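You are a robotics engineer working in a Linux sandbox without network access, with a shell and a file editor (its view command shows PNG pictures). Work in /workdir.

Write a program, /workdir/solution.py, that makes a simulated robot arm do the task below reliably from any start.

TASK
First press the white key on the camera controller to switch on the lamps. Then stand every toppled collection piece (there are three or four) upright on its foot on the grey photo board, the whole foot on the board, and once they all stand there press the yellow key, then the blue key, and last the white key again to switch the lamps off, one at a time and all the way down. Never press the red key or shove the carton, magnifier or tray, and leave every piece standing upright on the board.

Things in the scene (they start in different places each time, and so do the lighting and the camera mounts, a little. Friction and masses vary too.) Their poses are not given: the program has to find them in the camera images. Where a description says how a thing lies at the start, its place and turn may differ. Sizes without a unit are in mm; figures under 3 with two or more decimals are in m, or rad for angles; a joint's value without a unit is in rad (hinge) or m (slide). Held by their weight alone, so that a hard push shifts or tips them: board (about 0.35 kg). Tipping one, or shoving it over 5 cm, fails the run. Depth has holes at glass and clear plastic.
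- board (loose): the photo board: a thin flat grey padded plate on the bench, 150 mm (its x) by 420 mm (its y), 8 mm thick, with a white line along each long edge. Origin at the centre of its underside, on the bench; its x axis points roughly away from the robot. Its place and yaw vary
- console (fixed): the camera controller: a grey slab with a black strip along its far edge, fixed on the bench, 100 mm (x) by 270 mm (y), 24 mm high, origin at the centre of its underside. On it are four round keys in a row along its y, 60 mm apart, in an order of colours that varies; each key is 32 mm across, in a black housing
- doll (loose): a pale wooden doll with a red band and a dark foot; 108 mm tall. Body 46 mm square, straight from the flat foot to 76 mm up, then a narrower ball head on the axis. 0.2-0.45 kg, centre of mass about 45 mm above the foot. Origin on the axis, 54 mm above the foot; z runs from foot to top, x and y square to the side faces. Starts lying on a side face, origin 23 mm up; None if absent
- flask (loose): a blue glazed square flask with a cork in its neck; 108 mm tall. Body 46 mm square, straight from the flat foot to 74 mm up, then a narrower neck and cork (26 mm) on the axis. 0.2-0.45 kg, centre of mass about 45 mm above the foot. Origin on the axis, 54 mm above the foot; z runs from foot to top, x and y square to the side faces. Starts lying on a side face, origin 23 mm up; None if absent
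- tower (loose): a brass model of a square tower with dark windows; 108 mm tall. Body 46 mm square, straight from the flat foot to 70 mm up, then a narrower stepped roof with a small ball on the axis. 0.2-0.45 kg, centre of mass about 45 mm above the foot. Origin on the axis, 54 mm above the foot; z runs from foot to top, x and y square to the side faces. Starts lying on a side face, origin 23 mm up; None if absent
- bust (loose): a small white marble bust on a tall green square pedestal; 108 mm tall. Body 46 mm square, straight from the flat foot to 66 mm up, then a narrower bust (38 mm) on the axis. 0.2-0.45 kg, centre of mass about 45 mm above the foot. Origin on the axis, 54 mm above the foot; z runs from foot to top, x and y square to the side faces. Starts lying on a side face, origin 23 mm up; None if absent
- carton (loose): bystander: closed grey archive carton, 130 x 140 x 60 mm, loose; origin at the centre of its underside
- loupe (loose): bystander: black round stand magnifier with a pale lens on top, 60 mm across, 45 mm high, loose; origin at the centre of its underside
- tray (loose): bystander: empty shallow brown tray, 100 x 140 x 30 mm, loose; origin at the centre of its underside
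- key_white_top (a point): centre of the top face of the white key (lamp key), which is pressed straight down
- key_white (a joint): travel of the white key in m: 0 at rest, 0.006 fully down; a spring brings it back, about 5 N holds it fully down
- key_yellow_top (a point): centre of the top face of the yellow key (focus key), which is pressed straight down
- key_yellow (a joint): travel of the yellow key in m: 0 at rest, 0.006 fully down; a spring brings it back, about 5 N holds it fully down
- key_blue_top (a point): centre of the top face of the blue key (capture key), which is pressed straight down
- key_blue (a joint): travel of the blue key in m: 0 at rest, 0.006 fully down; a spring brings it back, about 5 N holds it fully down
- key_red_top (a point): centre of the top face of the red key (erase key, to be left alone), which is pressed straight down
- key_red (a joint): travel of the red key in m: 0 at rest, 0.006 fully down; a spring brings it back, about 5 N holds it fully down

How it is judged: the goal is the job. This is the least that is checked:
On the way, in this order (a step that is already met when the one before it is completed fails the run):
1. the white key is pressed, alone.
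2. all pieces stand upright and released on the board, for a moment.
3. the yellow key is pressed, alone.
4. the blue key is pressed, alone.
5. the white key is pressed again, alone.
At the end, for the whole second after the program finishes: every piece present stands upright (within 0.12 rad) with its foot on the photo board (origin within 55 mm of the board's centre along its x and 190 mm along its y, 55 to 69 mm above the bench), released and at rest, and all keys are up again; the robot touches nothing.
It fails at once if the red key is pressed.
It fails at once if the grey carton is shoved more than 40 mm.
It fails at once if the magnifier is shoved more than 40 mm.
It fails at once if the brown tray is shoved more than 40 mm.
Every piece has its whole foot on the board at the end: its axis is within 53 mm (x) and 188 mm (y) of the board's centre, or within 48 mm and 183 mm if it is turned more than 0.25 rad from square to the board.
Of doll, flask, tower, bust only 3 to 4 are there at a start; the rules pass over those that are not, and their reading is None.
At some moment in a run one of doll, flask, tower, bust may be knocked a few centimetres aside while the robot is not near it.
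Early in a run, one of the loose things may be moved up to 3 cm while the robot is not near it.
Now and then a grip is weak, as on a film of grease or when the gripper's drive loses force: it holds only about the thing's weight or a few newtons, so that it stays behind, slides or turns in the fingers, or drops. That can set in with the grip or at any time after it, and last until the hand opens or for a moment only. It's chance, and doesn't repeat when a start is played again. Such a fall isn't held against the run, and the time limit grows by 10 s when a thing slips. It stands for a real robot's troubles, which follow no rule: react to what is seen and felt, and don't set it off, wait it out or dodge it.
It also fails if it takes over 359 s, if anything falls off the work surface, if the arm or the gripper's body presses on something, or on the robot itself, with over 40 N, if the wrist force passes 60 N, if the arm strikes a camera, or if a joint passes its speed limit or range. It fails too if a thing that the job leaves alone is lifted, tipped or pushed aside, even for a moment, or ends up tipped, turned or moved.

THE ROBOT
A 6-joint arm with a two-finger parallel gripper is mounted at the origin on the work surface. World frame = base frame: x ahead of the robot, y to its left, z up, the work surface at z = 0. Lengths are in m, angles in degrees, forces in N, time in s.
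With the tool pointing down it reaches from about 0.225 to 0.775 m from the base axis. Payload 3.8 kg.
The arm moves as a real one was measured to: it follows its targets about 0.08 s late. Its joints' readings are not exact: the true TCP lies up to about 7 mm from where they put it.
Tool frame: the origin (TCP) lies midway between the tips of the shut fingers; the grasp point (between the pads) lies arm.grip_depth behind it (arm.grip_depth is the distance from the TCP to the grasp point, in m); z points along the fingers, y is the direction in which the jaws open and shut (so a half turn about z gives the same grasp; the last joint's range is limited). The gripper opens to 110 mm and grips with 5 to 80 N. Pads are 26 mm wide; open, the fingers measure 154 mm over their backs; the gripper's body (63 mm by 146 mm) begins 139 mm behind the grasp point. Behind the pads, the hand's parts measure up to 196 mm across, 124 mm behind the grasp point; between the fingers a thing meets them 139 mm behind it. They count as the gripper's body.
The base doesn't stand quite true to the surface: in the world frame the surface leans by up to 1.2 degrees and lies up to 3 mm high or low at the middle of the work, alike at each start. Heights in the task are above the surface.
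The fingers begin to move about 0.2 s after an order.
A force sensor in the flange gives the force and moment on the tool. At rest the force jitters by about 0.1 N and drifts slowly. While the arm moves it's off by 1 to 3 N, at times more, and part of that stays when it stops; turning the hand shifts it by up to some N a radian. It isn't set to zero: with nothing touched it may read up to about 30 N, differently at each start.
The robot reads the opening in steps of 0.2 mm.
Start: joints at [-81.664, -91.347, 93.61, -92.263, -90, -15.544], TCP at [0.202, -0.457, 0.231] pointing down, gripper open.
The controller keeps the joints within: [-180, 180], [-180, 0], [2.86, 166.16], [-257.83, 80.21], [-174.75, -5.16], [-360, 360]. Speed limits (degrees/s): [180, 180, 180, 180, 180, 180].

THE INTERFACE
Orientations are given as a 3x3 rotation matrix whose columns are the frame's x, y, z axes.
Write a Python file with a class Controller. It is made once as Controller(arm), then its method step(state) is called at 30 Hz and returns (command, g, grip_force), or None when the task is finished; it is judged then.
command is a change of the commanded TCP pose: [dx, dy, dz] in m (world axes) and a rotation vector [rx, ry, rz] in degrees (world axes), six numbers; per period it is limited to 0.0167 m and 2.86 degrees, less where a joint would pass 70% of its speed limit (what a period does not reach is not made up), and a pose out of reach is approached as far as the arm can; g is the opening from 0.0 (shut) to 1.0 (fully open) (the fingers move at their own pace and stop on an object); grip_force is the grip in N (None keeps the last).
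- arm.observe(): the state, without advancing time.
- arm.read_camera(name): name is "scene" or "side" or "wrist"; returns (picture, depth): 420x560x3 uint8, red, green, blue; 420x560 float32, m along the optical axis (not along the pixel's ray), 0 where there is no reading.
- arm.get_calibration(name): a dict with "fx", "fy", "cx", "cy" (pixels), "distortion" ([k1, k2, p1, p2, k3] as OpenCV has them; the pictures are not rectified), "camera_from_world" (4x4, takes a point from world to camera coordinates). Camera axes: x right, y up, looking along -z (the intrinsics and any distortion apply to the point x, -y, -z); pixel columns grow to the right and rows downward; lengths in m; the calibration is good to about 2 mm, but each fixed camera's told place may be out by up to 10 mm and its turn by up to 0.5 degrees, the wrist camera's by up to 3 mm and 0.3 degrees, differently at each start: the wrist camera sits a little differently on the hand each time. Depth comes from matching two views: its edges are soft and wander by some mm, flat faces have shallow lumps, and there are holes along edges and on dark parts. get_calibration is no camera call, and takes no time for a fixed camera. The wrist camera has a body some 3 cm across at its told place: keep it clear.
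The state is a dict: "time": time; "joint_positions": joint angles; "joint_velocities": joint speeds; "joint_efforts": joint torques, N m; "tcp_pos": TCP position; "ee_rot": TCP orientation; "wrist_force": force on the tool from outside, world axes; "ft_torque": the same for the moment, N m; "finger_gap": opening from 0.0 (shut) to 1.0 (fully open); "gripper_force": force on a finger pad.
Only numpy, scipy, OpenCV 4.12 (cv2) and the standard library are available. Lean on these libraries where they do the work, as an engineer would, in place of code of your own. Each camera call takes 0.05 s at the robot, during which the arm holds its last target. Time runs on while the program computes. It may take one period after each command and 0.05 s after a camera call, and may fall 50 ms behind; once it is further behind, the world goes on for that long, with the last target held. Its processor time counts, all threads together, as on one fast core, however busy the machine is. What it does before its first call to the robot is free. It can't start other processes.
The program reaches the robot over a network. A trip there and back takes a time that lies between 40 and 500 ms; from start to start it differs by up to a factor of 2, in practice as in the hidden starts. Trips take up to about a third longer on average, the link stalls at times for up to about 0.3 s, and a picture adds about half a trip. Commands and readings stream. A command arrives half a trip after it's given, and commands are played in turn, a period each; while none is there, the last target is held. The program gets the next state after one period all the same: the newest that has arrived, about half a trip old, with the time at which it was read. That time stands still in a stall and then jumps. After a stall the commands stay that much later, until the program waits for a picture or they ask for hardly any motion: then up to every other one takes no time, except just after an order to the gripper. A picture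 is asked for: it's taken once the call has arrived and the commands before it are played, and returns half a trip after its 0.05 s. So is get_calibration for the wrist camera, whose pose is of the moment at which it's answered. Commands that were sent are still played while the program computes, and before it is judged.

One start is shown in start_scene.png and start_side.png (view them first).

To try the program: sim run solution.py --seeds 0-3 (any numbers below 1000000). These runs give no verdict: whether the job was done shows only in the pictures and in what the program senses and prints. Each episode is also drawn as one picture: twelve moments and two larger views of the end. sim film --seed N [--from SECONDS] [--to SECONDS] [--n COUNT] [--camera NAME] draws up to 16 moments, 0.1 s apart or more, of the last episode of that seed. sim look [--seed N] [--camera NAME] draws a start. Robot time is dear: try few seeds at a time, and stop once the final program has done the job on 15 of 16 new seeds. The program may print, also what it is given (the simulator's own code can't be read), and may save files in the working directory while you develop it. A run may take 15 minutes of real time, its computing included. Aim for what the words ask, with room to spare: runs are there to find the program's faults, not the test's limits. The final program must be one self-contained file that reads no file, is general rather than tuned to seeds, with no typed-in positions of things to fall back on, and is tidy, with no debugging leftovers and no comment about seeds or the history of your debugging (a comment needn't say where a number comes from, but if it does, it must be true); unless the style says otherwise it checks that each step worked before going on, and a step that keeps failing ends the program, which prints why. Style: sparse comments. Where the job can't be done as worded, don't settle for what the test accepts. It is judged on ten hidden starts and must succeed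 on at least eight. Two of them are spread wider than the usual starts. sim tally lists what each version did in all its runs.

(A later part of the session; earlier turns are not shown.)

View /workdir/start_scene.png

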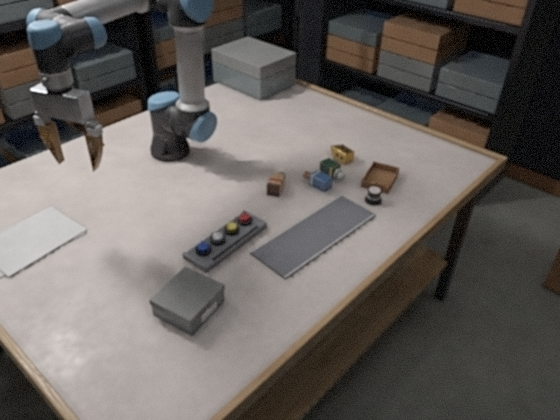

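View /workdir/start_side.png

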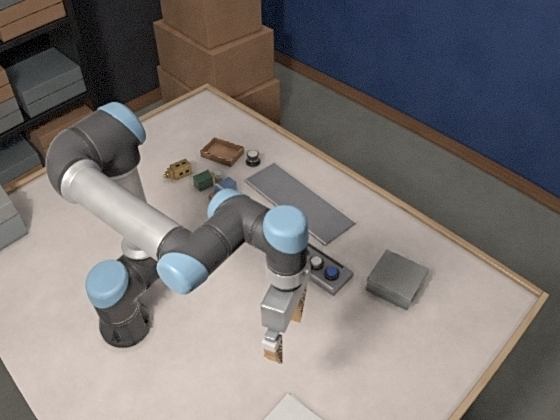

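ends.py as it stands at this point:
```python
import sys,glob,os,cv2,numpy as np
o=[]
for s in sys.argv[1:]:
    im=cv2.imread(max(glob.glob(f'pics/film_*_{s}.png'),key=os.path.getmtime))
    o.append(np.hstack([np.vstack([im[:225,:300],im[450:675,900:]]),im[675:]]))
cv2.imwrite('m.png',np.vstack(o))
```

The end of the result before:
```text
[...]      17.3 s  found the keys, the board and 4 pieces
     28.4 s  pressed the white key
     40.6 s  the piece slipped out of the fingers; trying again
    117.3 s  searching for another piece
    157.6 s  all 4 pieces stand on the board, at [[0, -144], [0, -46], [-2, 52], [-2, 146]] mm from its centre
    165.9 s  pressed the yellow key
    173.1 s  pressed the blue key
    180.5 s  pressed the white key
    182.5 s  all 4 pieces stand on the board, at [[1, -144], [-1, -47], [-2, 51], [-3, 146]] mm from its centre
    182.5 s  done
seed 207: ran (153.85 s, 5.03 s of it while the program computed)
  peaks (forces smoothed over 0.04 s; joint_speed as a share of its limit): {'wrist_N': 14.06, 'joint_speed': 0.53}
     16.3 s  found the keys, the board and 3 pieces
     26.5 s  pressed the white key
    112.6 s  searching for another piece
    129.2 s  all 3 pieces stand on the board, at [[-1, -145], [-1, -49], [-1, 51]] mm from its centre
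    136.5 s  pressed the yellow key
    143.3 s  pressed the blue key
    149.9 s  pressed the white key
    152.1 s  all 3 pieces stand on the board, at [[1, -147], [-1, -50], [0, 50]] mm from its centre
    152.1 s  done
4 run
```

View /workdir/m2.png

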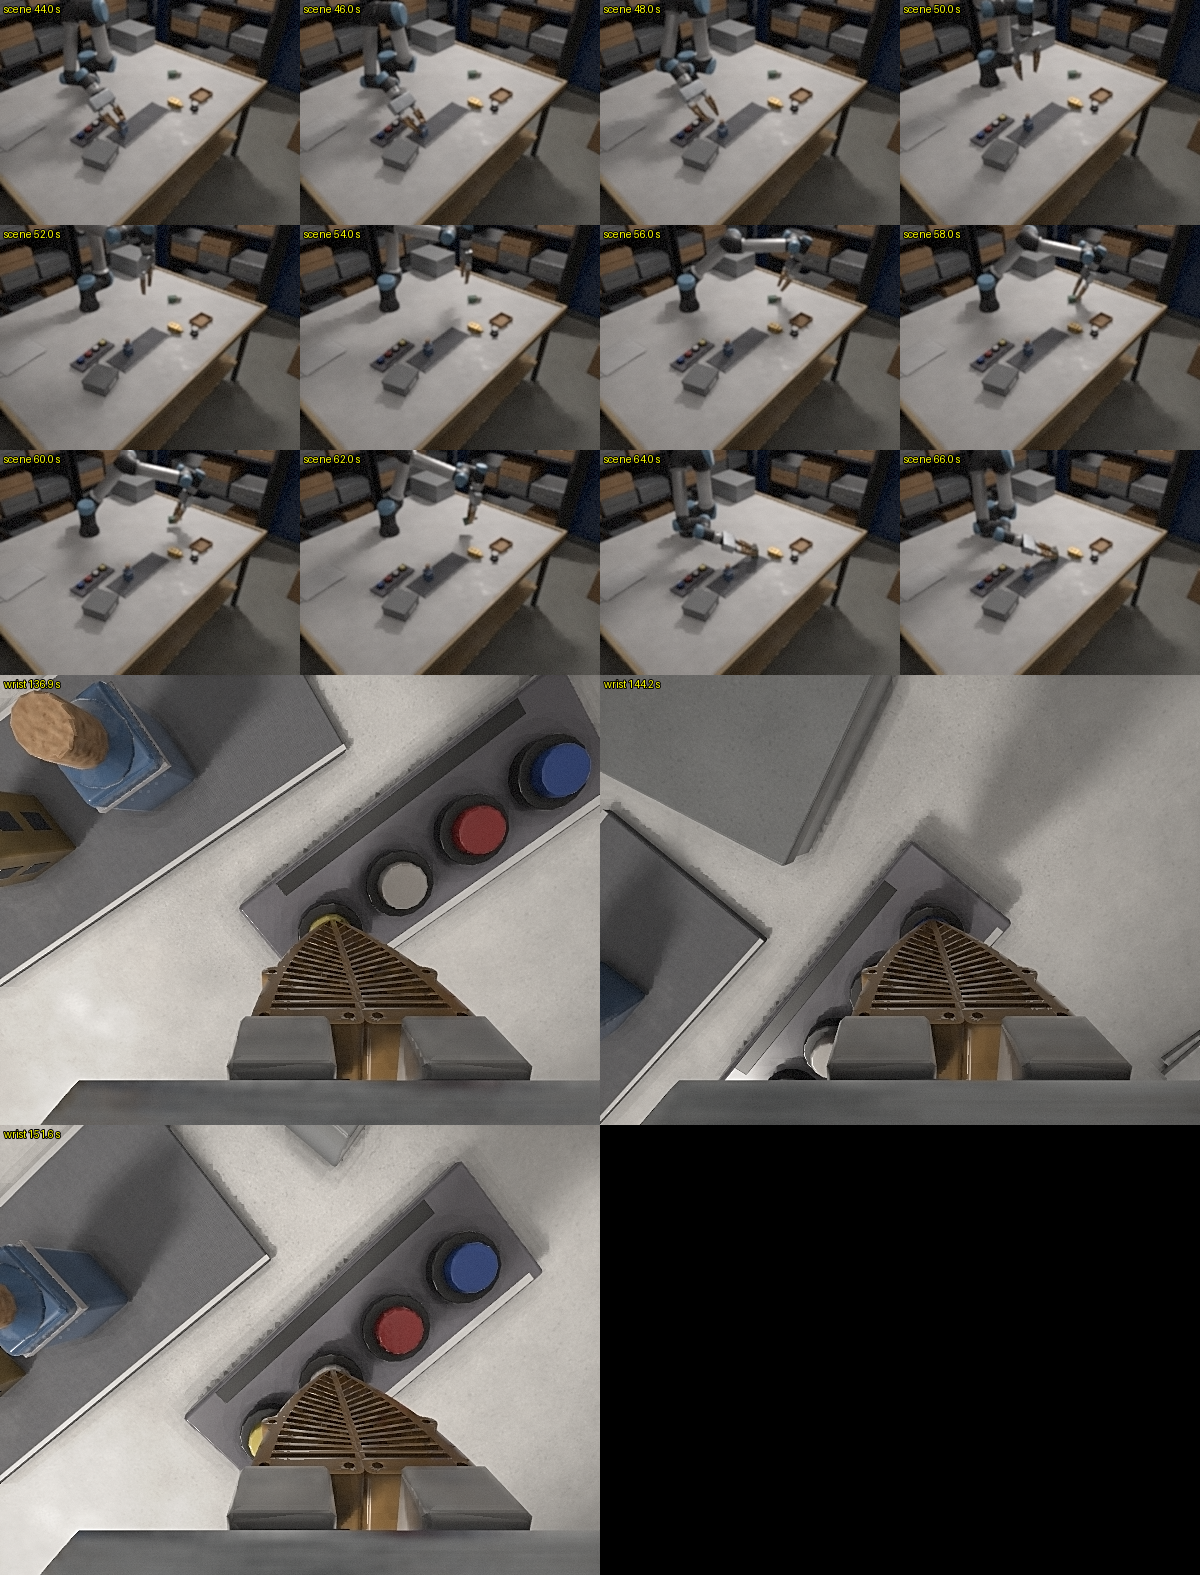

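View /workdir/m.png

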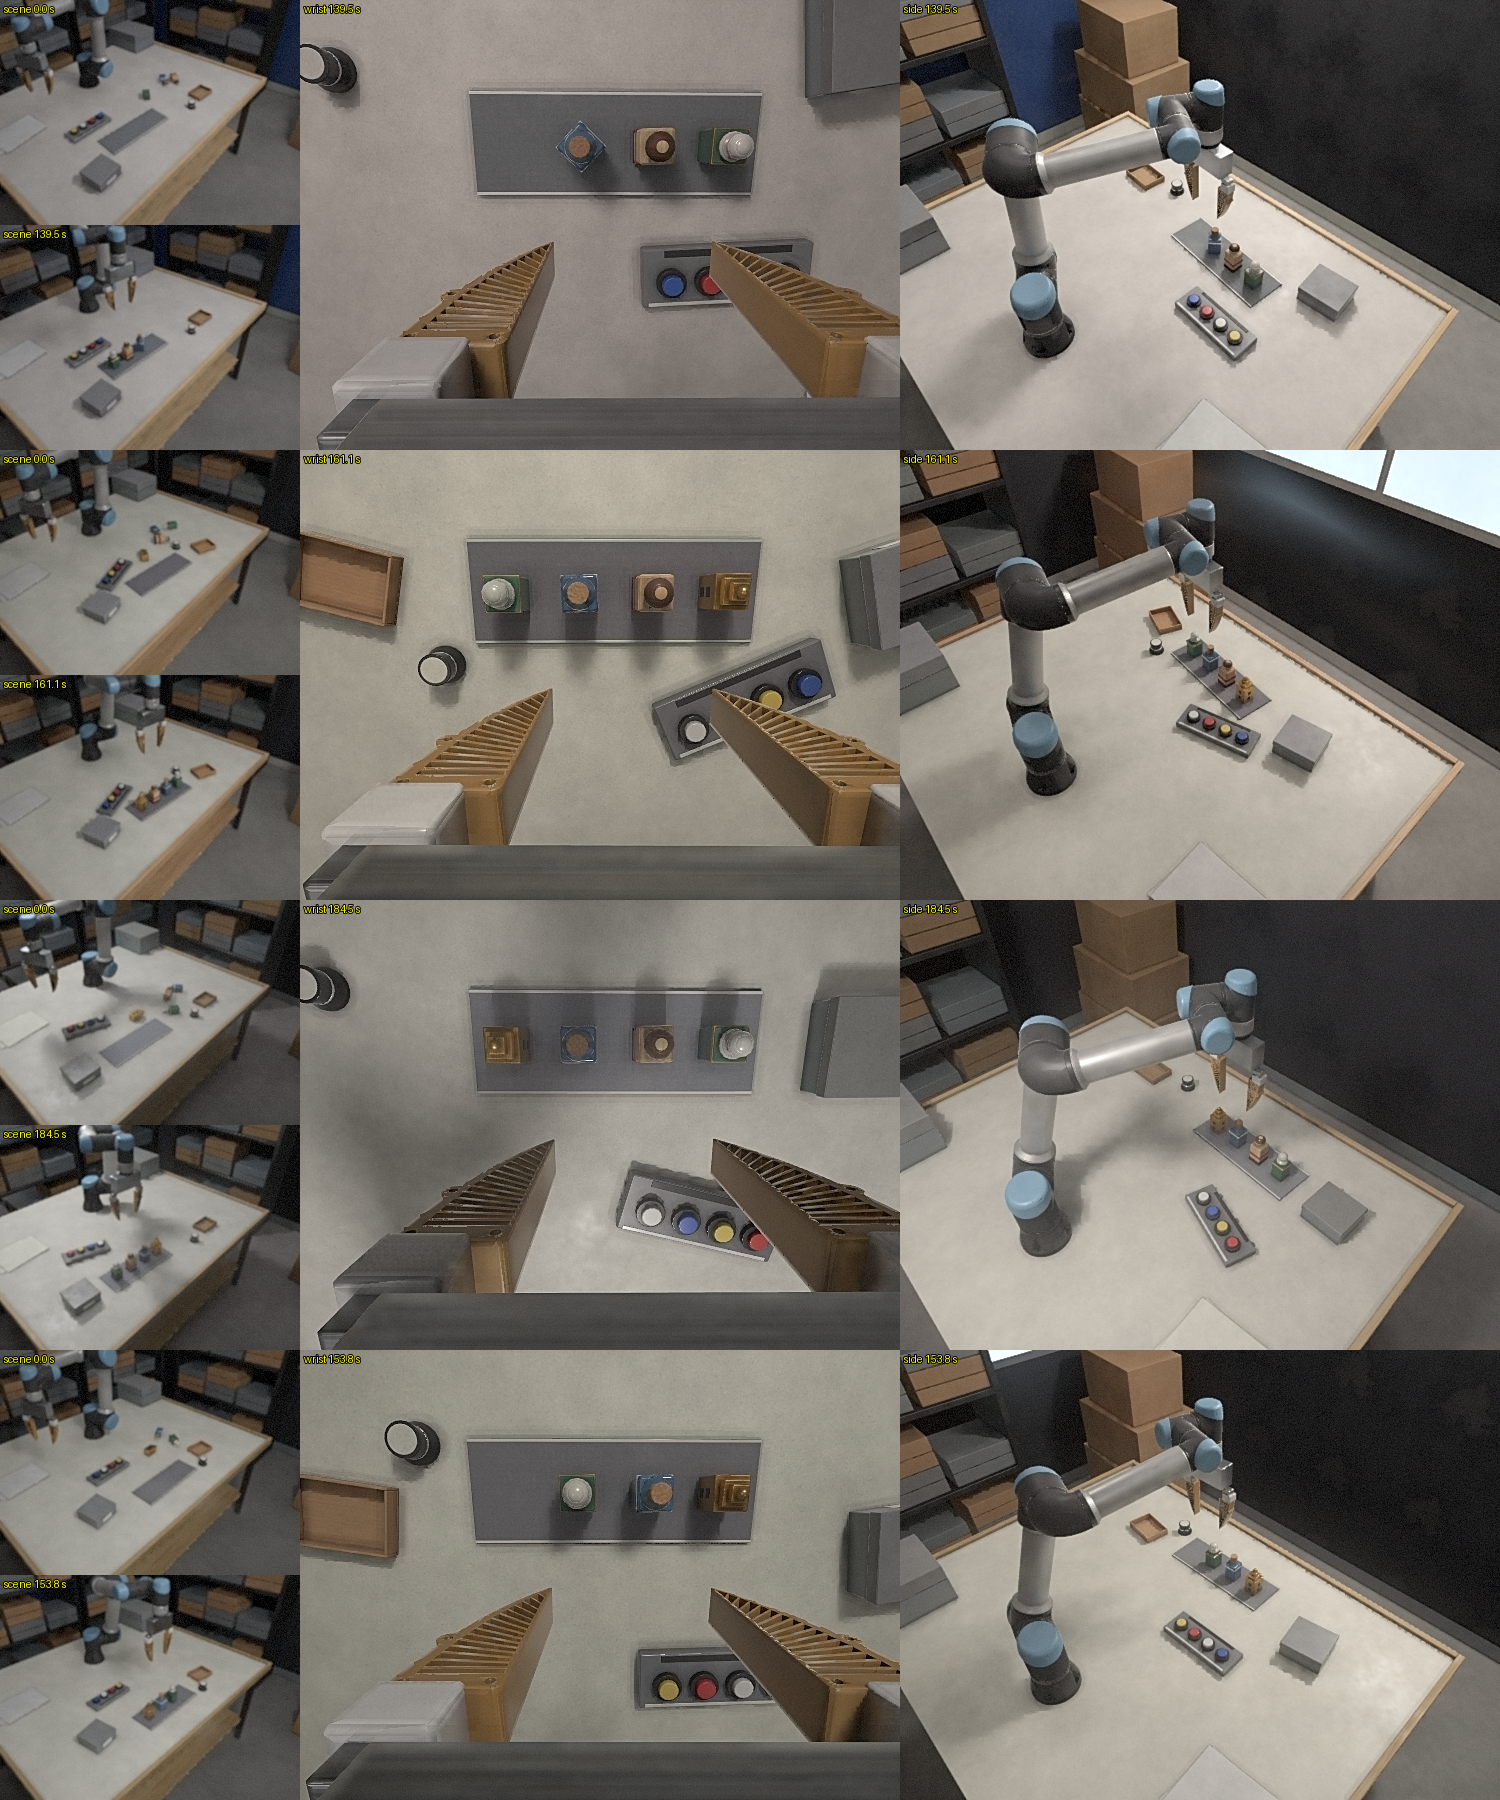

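```bash
cd /workdir; a=$(sim film --seed 202 --from 48 --to 49.75 --n 8 | cut -d' ' -f2); b=$(sim film --seed 207 --from 44 --to 104 --n 16| cut -d' ' -f2); c=$(sim film --seed 206 --from 38 --to 115 --n 8| cut -d' ' -f2); python3 -c "
import cv2,numpy as np
r=lambda b:cv2.resize(b,(1200,b.shape[0]*1200//b.shape[1]))
cv2.imwrite('m2.png',np.vstack([r(cv2.imread(x)) for x in('$a','$b','$c')]))"
```

View /workdir/m2.png

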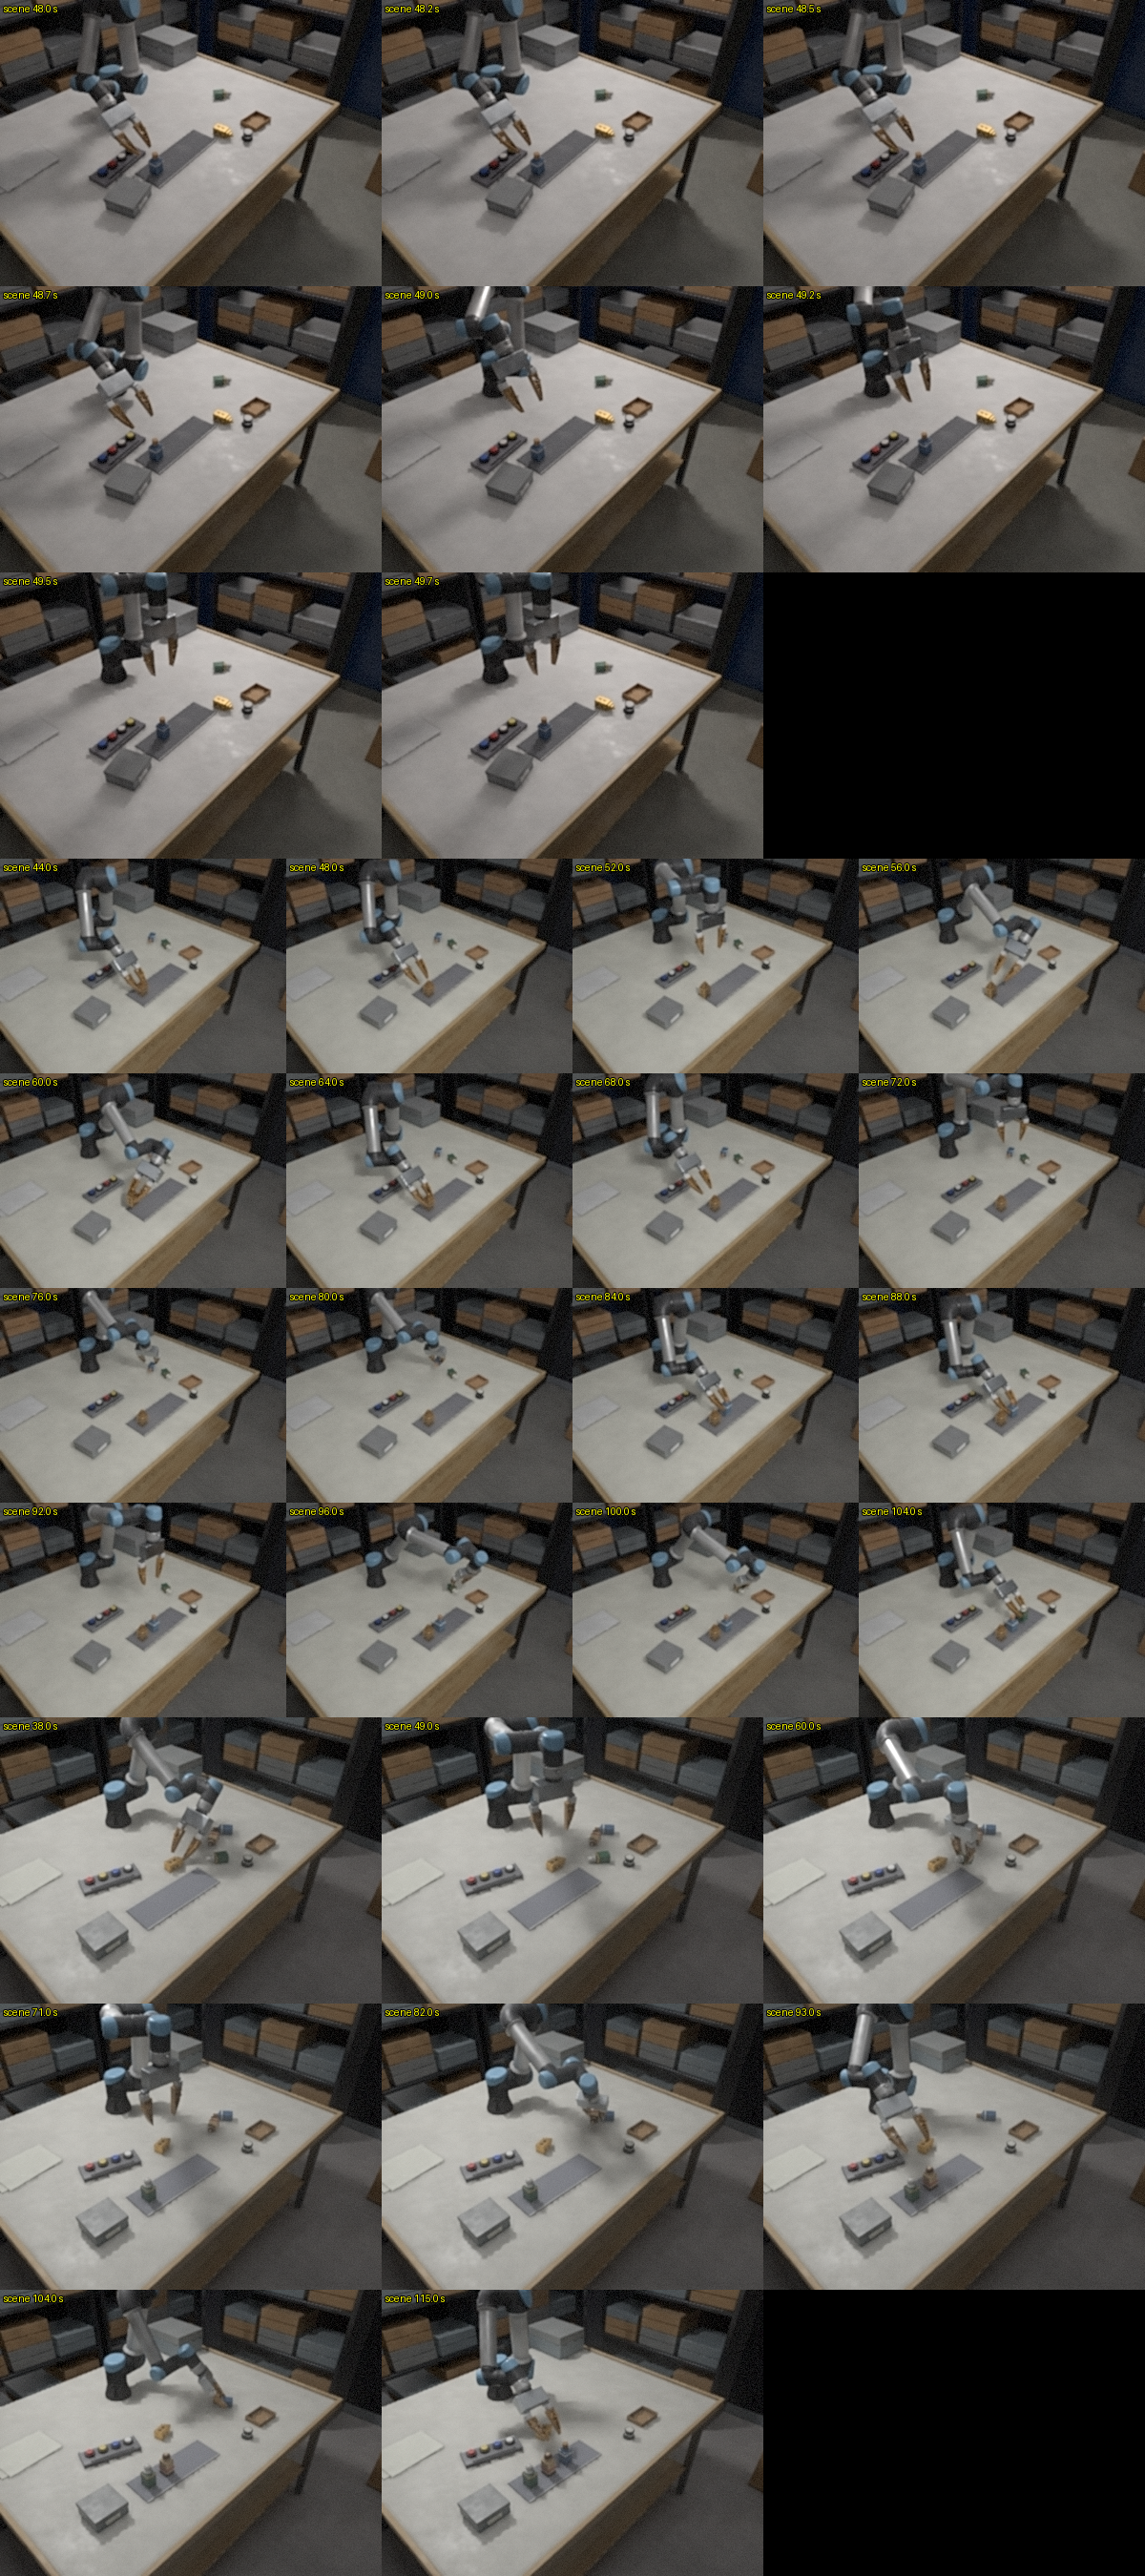

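```bash
cd /workdir; sim run solution.py --seeds 208-211 | grep -v "drawn\|printed"; python3 ends.py 208 209 210 211
```

View /workdir/m.png

```text
seed 208: ran (146.28 s, 5.67 s of it while the program computed)
  peaks (forces smoothed over 0.04 s; joint_speed as a share of its limit): {'wrist_N': 15.05, 'joint_speed': 0.53}
     17.4 s  found the keys, the board and 4 pieces
     30.9 s  pressed the white key
     53.2 s  stood a piece on the board
     74.8 s  stood a piece on the board
     95.4 s  stood a piece on the board
    117.9 s  stood a piece on the board
    120.6 s  all 4 pieces stand on the board, at [[-4, 50], [-2, 145], [-1, -142], [-2, -48]] mm from its centre
    128.3 s  pressed the yellow key
    135.3 s  pressed the blue key
    142.2 s  pressed the white key
    144.4 s  all 4 pieces stand on the board, at [[-3, 49], [-2, 145], [-1, -142], [-4, -48]] mm from its centre
    144.4 s  done
seed 209: ran (133.35 s, 4.18 s of it while the program computed)
  peaks (forces smoothed over 0.04 s; joint_speed as a share of its limit): {'wrist_N': 14.7, 'joint_speed': 0.54}
     15.6 s  found the keys, the board and 3 pieces
     26.3 s  pressed the white key
     46.2 s  stood a piece on the board
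     67.7 s  stood a piece on the board
     88.7 s  stood a piece on the board
     91.1 s  searching for another piece
    106.8 s  all 3 pieces stand on the board, at [[1, -145], [-1, -49], [-1, 50]] mm from its centre
    114.7 s  pressed the yellow key
    122.1 s  pressed the blue key
    129.7 s  pressed the white key
    131.7 s  all 3 pieces stand on the board, at [[2, -145], [0, -49], [-1, 49]] mm from its centre
    131.7 s  done
seed 210: ran (131.57 s, 4.8 s of it while the program computed)
  peaks (forces smoothed over 0.04 s; joint_speed as a share of its limit): {'wrist_N': 13.97, 'joint_speed': 0.53}
     15.3 s  found the keys, the board and 3 pieces
     25.3 s  pressed the white key
     45.2 s  stood a piece on the board
     68.8 s  stood a piece on the board
     90.0 s  stood a piece on the board
     92.1 s  searching for another piece
    107.6 s  all 3 pieces stand on the board, at [[-2, 147], [5, -149], [15, -77]] mm from its centre
    115.0 s  pressed the yellow key
    121.6 s  pressed the blue key
    128.0 s  pressed the white key
    129.9 s  all 3 pieces stand on the board, at [[-1, 147], [5, -148], [14, -77]] mm from its centre
    129.9 s  done
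seed 211: ran (147.14 s, 5.72 s of it while the program computed)
  peaks (forces smoothed over 0.04 s; joint_speed as a share of its limit): {'wrist_N': 25.43, 'joint_speed': 0.53}
     17.9 s  found the keys, the board and 3 pieces
     28.8 s  pressed the white key
     51.0 s  stood a piece on the board
     73.2 s  stood a piece on the board
     98.9 s  stood a piece on the board
    101.2 s  searching for another piece
    118.8 s  all 3 pieces stand on the board, at [[1, 144], [1, -48], [1, -147]] mm from its centre
    127.5 s  pressed the yellow key
    135.3 s  pressed the blue key
    143.2 s  pressed the white key
    145.2 s  all 3 pieces stand on the board, at [[1, 144], [0, -48], [-1, -147]] mm from its centre
    145.2 s  done
4 run
```

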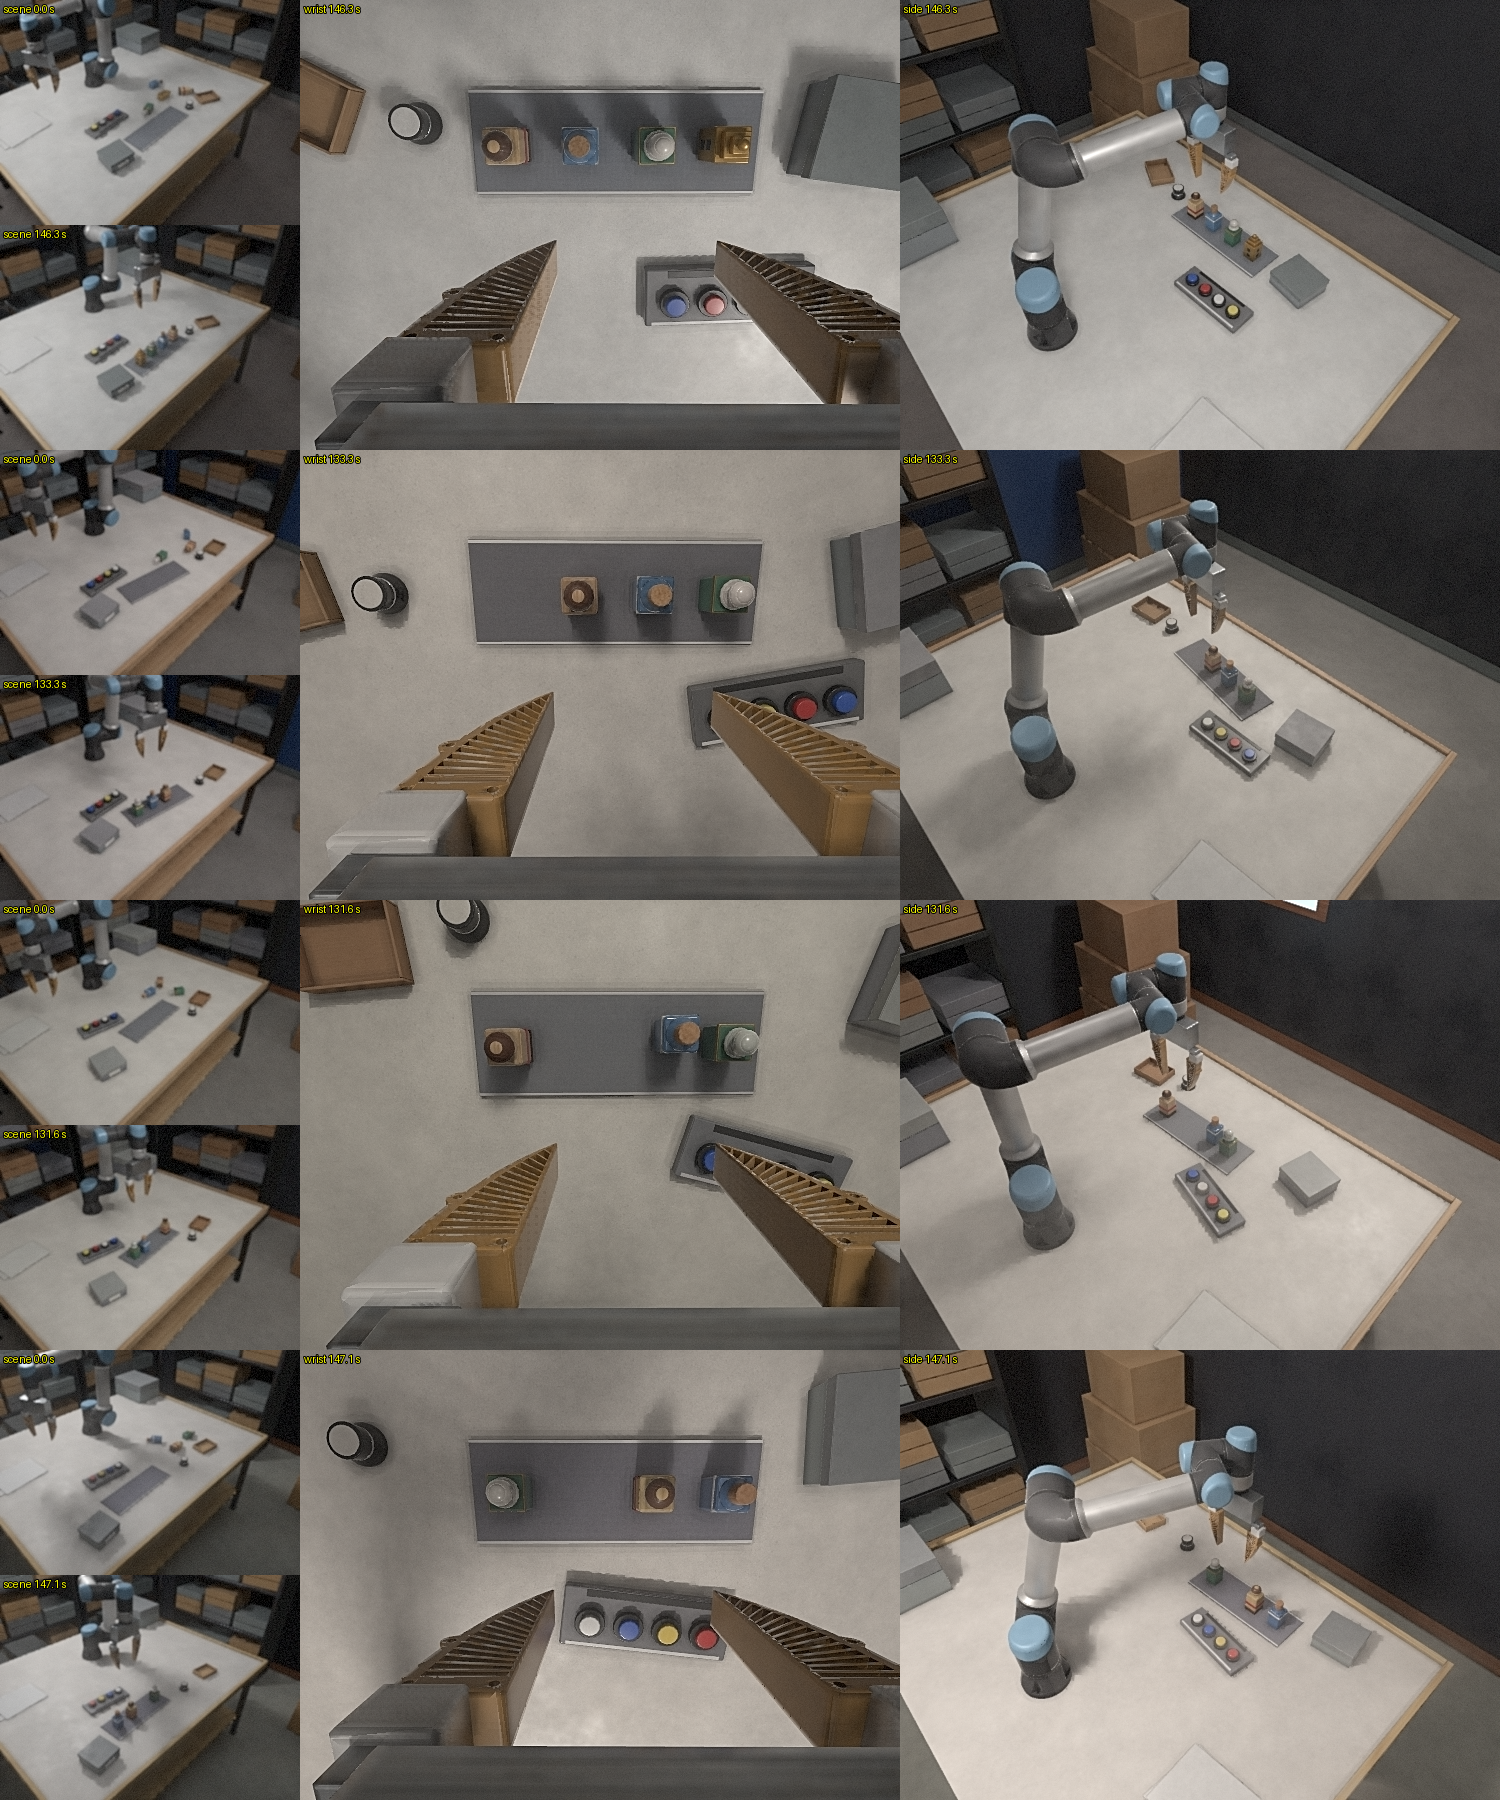

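```bash
cd /workdir; sim tally | tail -8; if ! ls pics/film_*_215.png 2>/dev/null; then sim run solution.py --seeds 212-215 | grep -v "drawn\|printed"; fi; python3 ends.py 212 213 214 215
```

View /workdir/m.png

```text
version 6, dev.py: 2 runs, on seeds 3-4; peak wrist force 20 N, highest fall 34 mm, largest shift of a thing to be left alone 0 mm
version 7, dev.py: 2 runs, on seeds 5-6; peak wrist force 15 N, highest fall 37 mm, largest shift of a thing to be left alone 1 mm
version 8, dev.py: 2 runs, on seeds 5,7; peak wrist force 15 N, highest fall 135 mm, largest shift of a thing to be left alone 0 mm
version 9, dev.py: 1 runs, on seeds 0; peak wrist force 17 N, highest fall 11 mm, largest shift of a thing to be left alone 0 mm
version 10, dev.py: 1 runs, on seeds 8; peak wrist force 18 N, highest fall 0 mm, largest shift of a thing to be left alone 0 mm
version 11, solution.py: 8 runs, on seeds 100-107; peak wrist force 19 N, highest fall 0 mm, largest shift of a thing to be left alone 0 mm
version 12, dev.py: 1 runs, on seeds 100; peak wrist force 2 N, highest fall 0 mm, largest shift of a thing to be left alone 0 mm
version 13, solution.py as it stands: 12 runs, on seeds 200-211; peak wrist force 25 N, highest fall 0 mm, largest shift of a thing to be left alone 0 mm
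seed 212: ran (132.32 s, 5.64 s of it while the program computed)
  peaks (forces smoothed over 0.04 s; joint_speed as a share of its limit): {'wrist_N': 16.85, 'joint_speed': 0.53}
     15.8 s  found the keys, the board and 4 pieces
     25.6 s  pressed the white key
     45.5 s  stood a piece on the board
     64.6 s  stood a piece on the board
     85.0 s  stood a piece on the board
    104.8 s  stood a piece on the board
    107.2 s  all 4 pieces stand on the board, at [[-1, 145], [0, 49], [-2, -48], [-1, -145]] mm from its centre
    114.8 s  pressed the yellow key
    121.7 s  pressed the blue key
    128.4 s  pressed the white key
    130.6 s  all 4 pieces stand on the board, at [[-1, 145], [0, 49], [-1, -47], [-2, -145]] mm from its centre
    130.6 s  done
seed 213: ran (148.68 s, 5.67 s of it while the program computed)
  peaks (forces smoothed over 0.04 s; joint_speed as a share of its limit): {'wrist_N': 13.88, 'joint_speed': 0.53}
     17.1 s  found the keys, the board and 3 pieces
     28.3 s  pressed the white key
     50.6 s  stood a piece on the board
     74.0 s  stood a piece on the board
    101.0 s  stood a piece on the board
    103.6 s  searching for another piece
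    120.7 s  all 3 pieces stand on the board, at [[1, -146], [0, -50], [-2, 49]] mm from its centre
    129.3 s  pressed the yellow key
    136.9 s  pressed the blue key
    144.8 s  pressed the white key
    146.8 s  all 3 pieces stand on the board, at [[1, -145], [-1, -50], [-1, 50]] mm from its centre
    146.8 s  done
seed 214: ran (168.63 s, 8.97 s of it while the program computed)
  peaks (forces smoothed over 0.04 s; joint_speed as a share of its limit): {'wrist_N': 18.21, 'joint_speed': 0.53}
     15.5 s  found the keys, the board and 4 pieces
     24.9 s  pressed the white key
     44.3 s  stood a piece on the board
     63.7 s  stood a piece on the board
     84.3 s  stood a piece on the board
     95.2 s  the piece slipped out of the fingers; trying again
    117.7 s  laid the piece down for a better grasp; trying again
    141.6 s  stood a piece on the board
    143.9 s  all 4 pieces stand on the board, at [[-1, 143], [-2, 50], [4, -50], [-1, -144]] mm from its centre
    151.5 s  pressed the yellow key
    158.2 s  pressed the blue key
    165.0 s  pressed the white key
    166.8 s  all 4 pieces stand on the board, at [[-2, 141], [-1, 49], [4, -51], [-1, -146]] mm from its centre
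    166.8 s  done
seed 215: ran (135.32 s, 4.13 s of it while the program computed)
  peaks (forces smoothed over 0.04 s; joint_speed as a share of its limit): {'wrist_N': 14.08, 'joint_speed': 0.53}
     17.2 s  found the keys, the board and 3 pieces
     26.5 s  pressed the white key
     45.6 s  stood a piece on the board
     67.2 s  stood a piece on the board
     88.2 s  stood a piece on the board
     90.5 s  searching for another piece
    107.4 s  all 3 pieces stand on the board, at [[-1, 50], [5, -101], [0, -149]] mm from its centre
    116.0 s  pressed the yellow key
    123.7 s  pressed the blue key
    131.4 s  pressed the white key
    133.5 s  all 3 pieces stand on the board, at [[0, 50], [7, -101], [2, -147]] mm from its centre
    133.5 s  done
4 run
```

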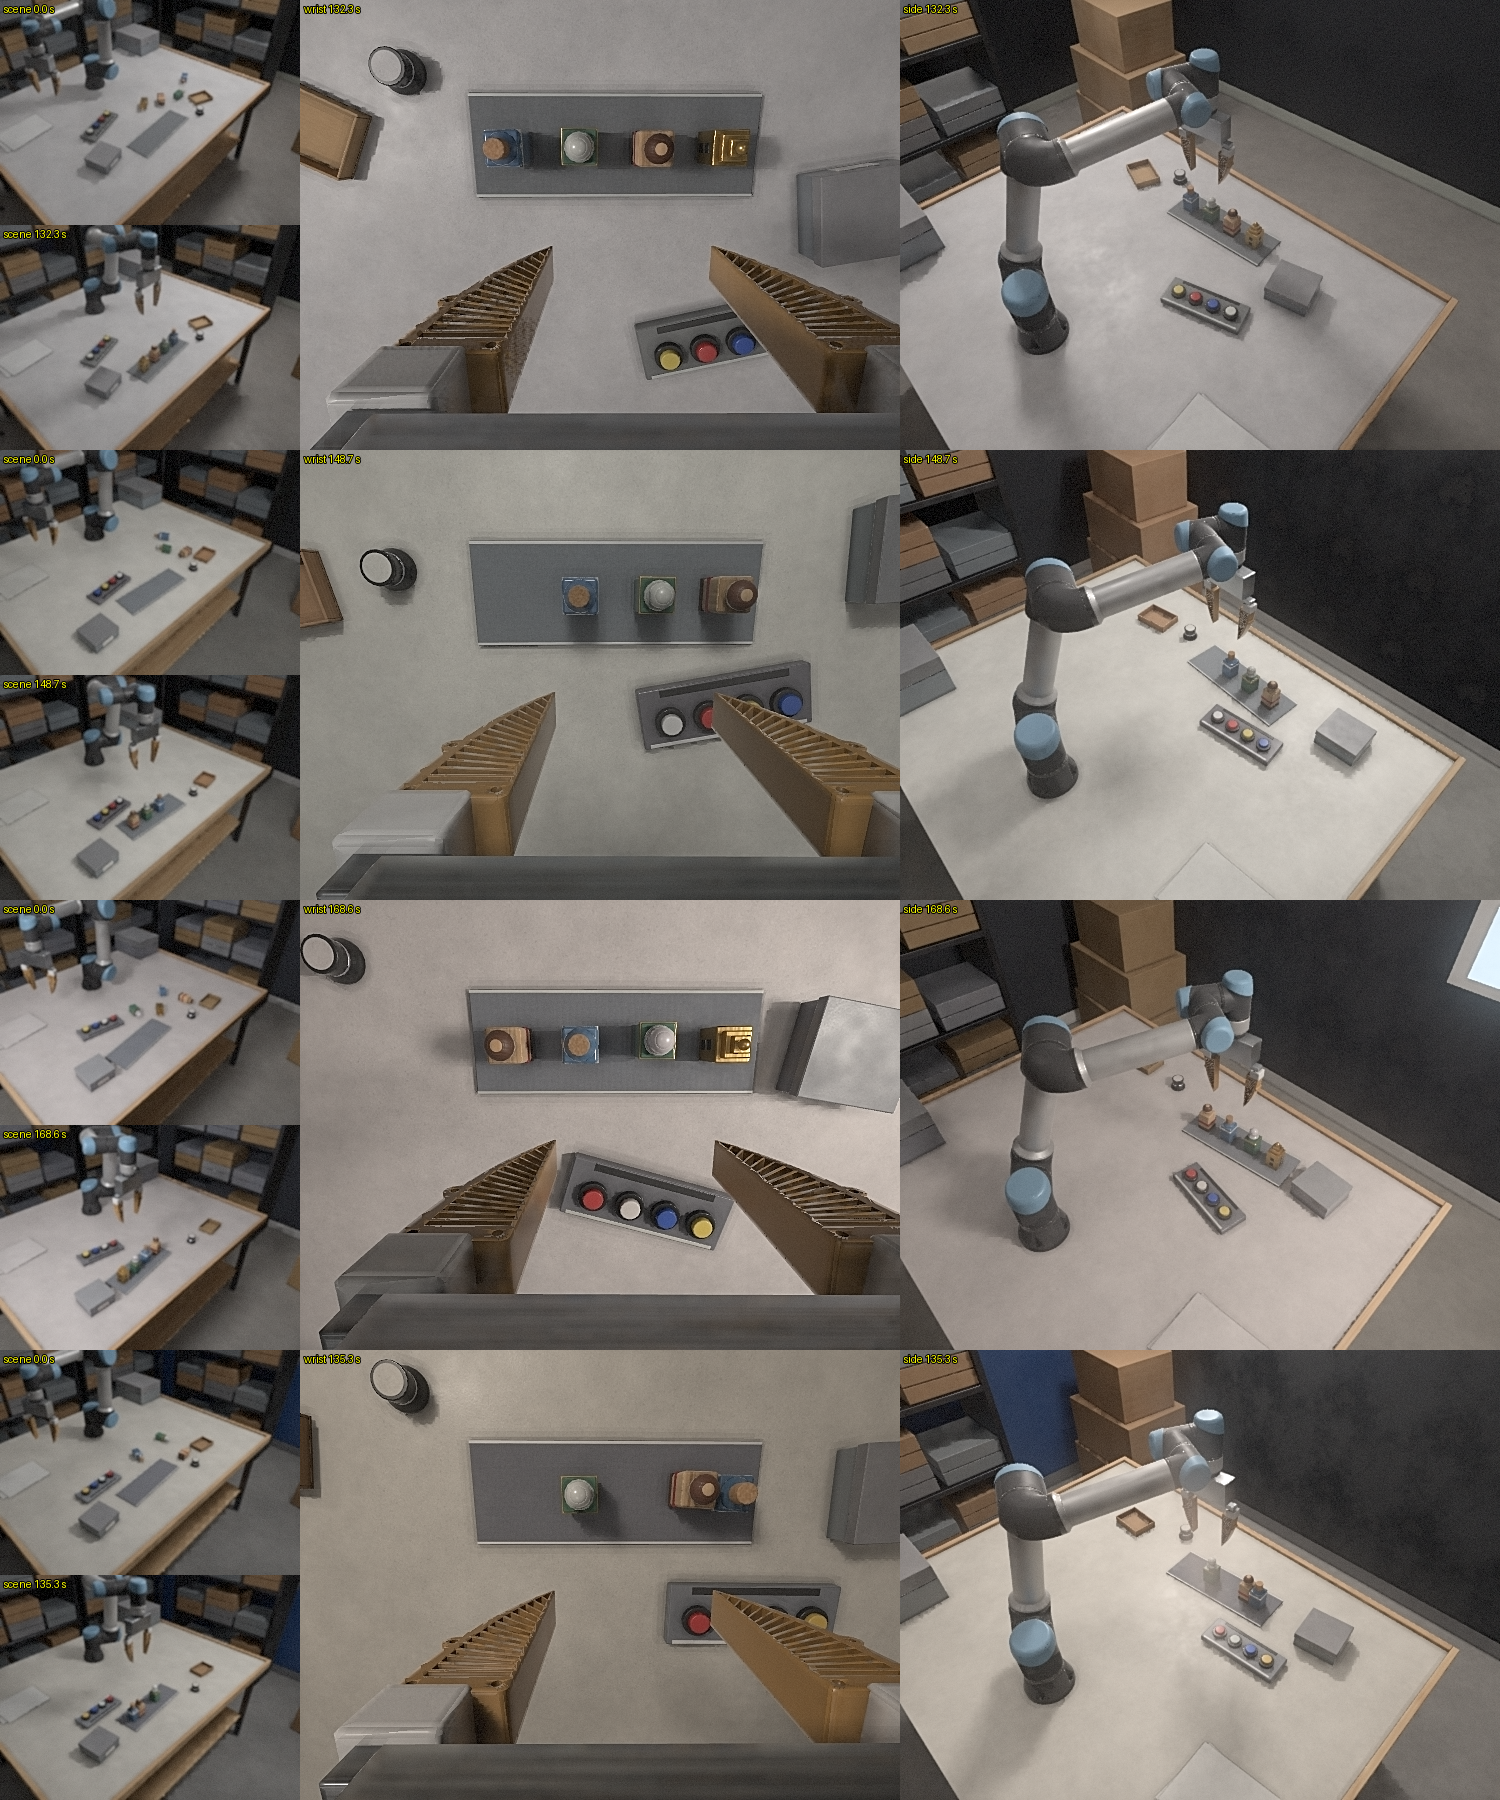

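```bash
cd /workdir; sim tally; grep -n '#' solution.py; grep -n 'open(\|pickle\|seed' solution.py; a=$(sim film --seed 215 --from 66.9 --to 69.1 --n 12 | cut -d' ' -f2); b=$(sim film --seed 210 --from 68.5 --to 70.7 --n 12| cut -d' ' -f2); python3 -c "
import cv2,numpy as np
o=[]
for x in('$a','$b'):
    im=cv2.imread(x)
    t=[cv2.resize(im[r*225:r*225+170,c*300+60:c*300+200],None,fx=2,fy=2,interpolation=cv2.INTER_CUBIC) for r in range(3) for c in range(4)]
    o+=[np.hstack(t[:6]),np.hstack(t[6:])]
cv2.imwrite('m2.png',np.vstack(o))"
```

View /workdir/m2.png

```text
versions 1-1: 1 runs
version 2, probe2.py: 4 runs, on seeds 2-5; peak wrist force 5 N, highest fall 0 mm, largest shift of a thing to be left alone 0 mm
version 3, dev.py: 1 runs, on seeds 3; peak wrist force 13 N, highest fall 0 mm, largest shift of a thing to be left alone 0 mm
version 4, dev.py: 1 runs, on seeds 3; peak wrist force 18 N, highest fall 0 mm, largest shift of a thing to be left alone 0 mm
version 5, dev.py: 2 runs, on seeds 1-2; peak wrist force 17 N, highest fall 0 mm, largest shift of a thing to be left alone 0 mm
version 6, dev.py: 2 runs, on seeds 3-4; peak wrist force 20 N, highest fall 34 mm, largest shift of a thing to be left alone 0 mm
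version 7, dev.py: 2 runs, on seeds 5-6; peak wrist force 15 N, highest fall 37 mm, largest shift of a thing to be left alone 1 mm
version 8, dev.py: 2 runs, on seeds 5,7; peak wrist force 15 N, highest fall 135 mm, largest shift of a thing to be left alone 0 mm
version 9, dev.py: 1 runs, on seeds 0; peak wrist force 17 N, highest fall 11 mm, largest shift of a thing to be left alone 0 mm
version 10, dev.py: 1 runs, on seeds 8; peak wrist force 18 N, highest fall 0 mm, largest shift of a thing to be left alone 0 mm
version 11, solution.py: 8 runs, on seeds 100-107; peak wrist force 19 N, highest fall 0 mm, largest shift of a thing to be left alone 0 mm
version 12, dev.py: 1 runs, on seeds 100; peak wrist force 2 N, highest fall 0 mm, largest shift of a thing to be left alone 0 mm
version 13, solution.py as it stands: 16 runs, on seeds 200-215; peak wrist force 25 N, highest fall 0 mm, largest shift of a thing to be left alone 0 mm
48:# ---------------------------------------------------------------- geometry
191:    centre: np.ndarray  # of mass
192:    yaw: float          # from foot to head, or of a side face when upright
193:    pitch: float        # 0 lying, 90 upright
210:    angle: float   # the piece's pitch plus the hand's lean
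211:    foot: float    # from the grasp point to the foot, along the piece
212:    offset: float  # from the grasp point to the piece's axis
241:# ---------------------------------------------------------------- perception
261:    if (np.abs(above(points, plane) + BOARD_TOP) < 0.002).mean() > 0.08:  # that plane was the board
347:        self.solid = self.seen & (jump < 6.5 * self.depth / camera.focal[0])  # not smeared over an edge
482:            if len(rows) * CELL ** 2 > 0.010:  # the carton
550:    if widths[best] < 0.049:  # wider when a neighbour touches it
585:    return Hold(angle, 0.003 - np.percentile(u[face], 0.5), HALF - level)  # the soft edge hides the last 3 mm
588:# ---------------------------------------------------------------- planning
757:# ---------------------------------------------------------------- control
798:    # motion
826:        self.arm.get_calibration("wrist")  # answered only once all commands have been played
880:    # looking
932:    # keys
953:        if self.key_play > 0.002:  # the first key's stop calibrates the camera's height
960:    # pieces
1054:        if hold is None and grasp.hold.angle > 48:  # the camera sees no side face in such a grasp
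1097:        self.grip = LIGHT_GRIP  # lets the piece slide should it meet the ground early
```

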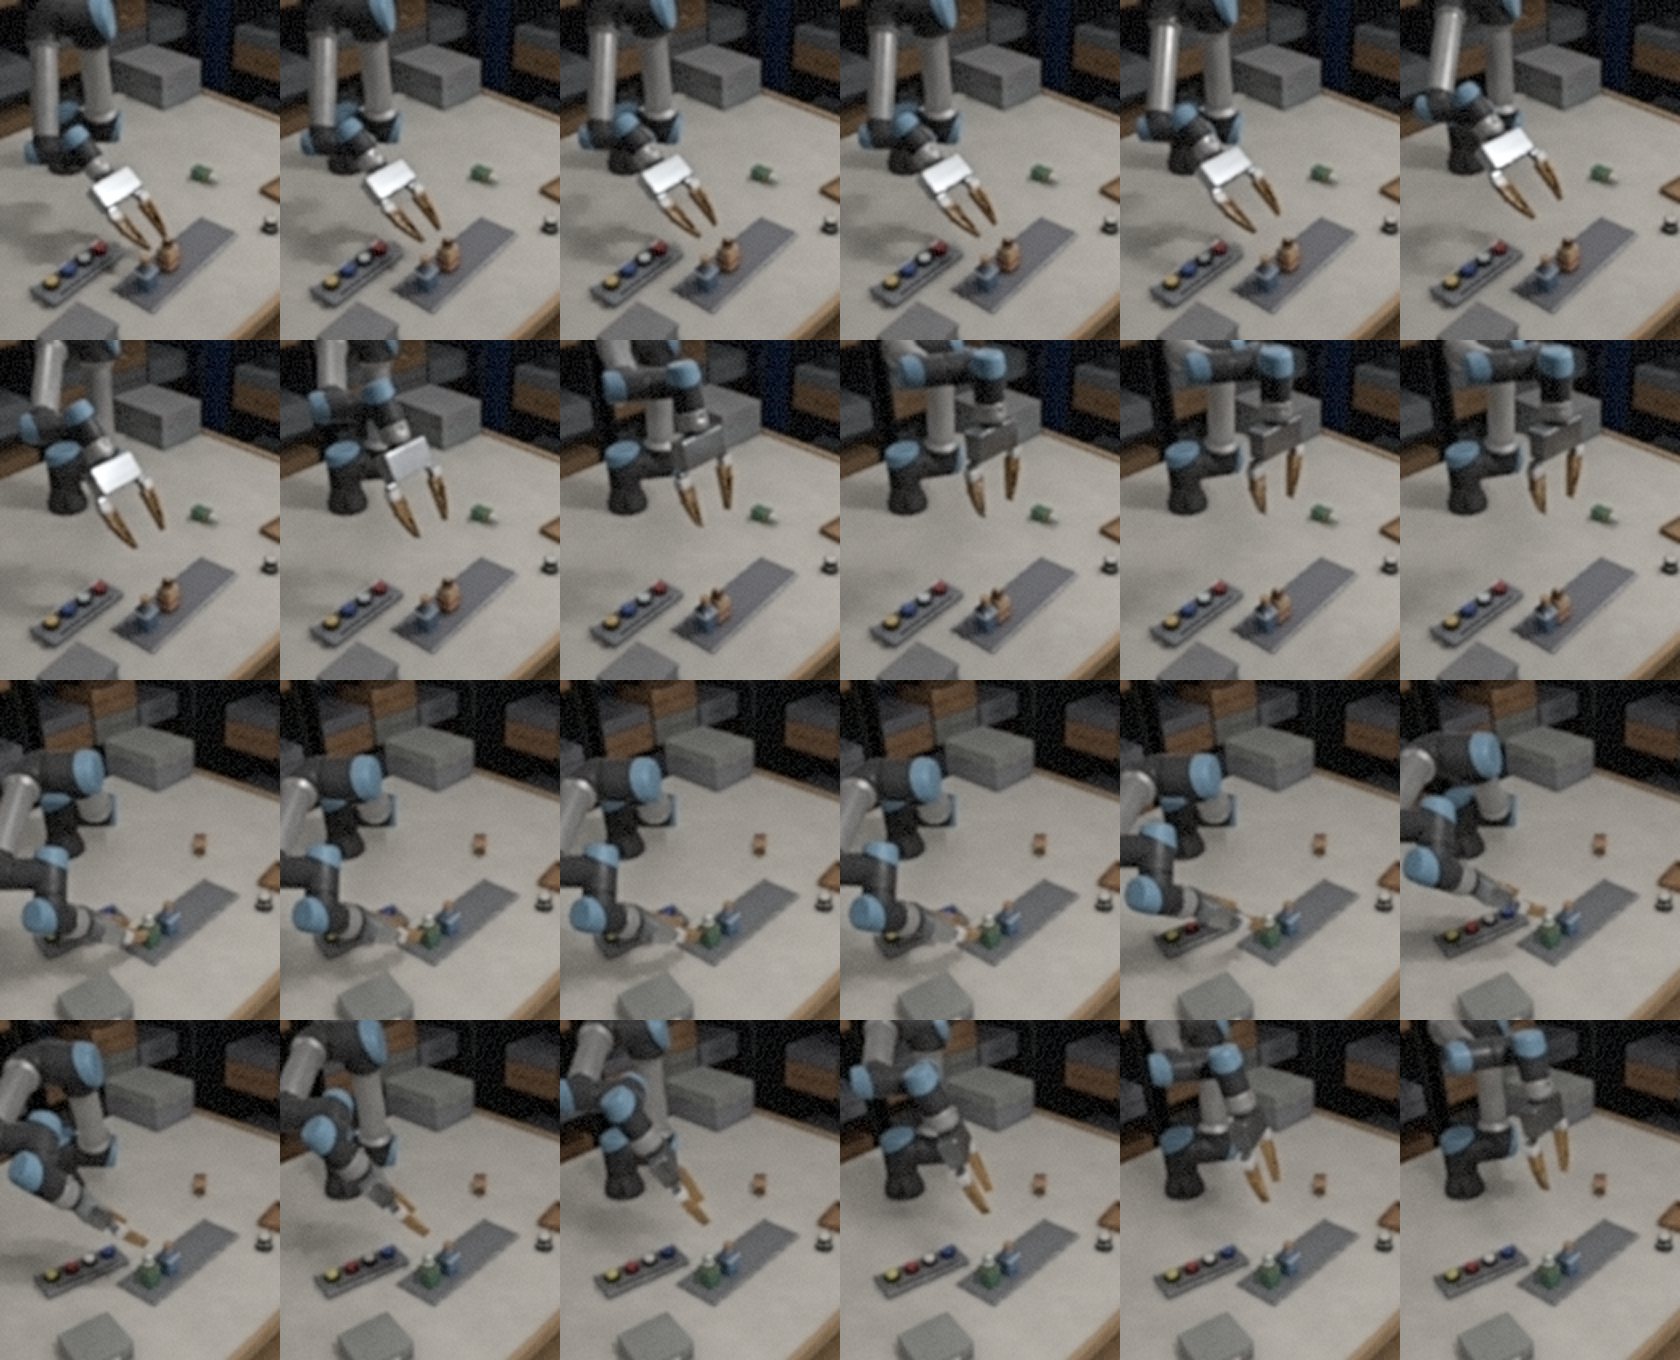

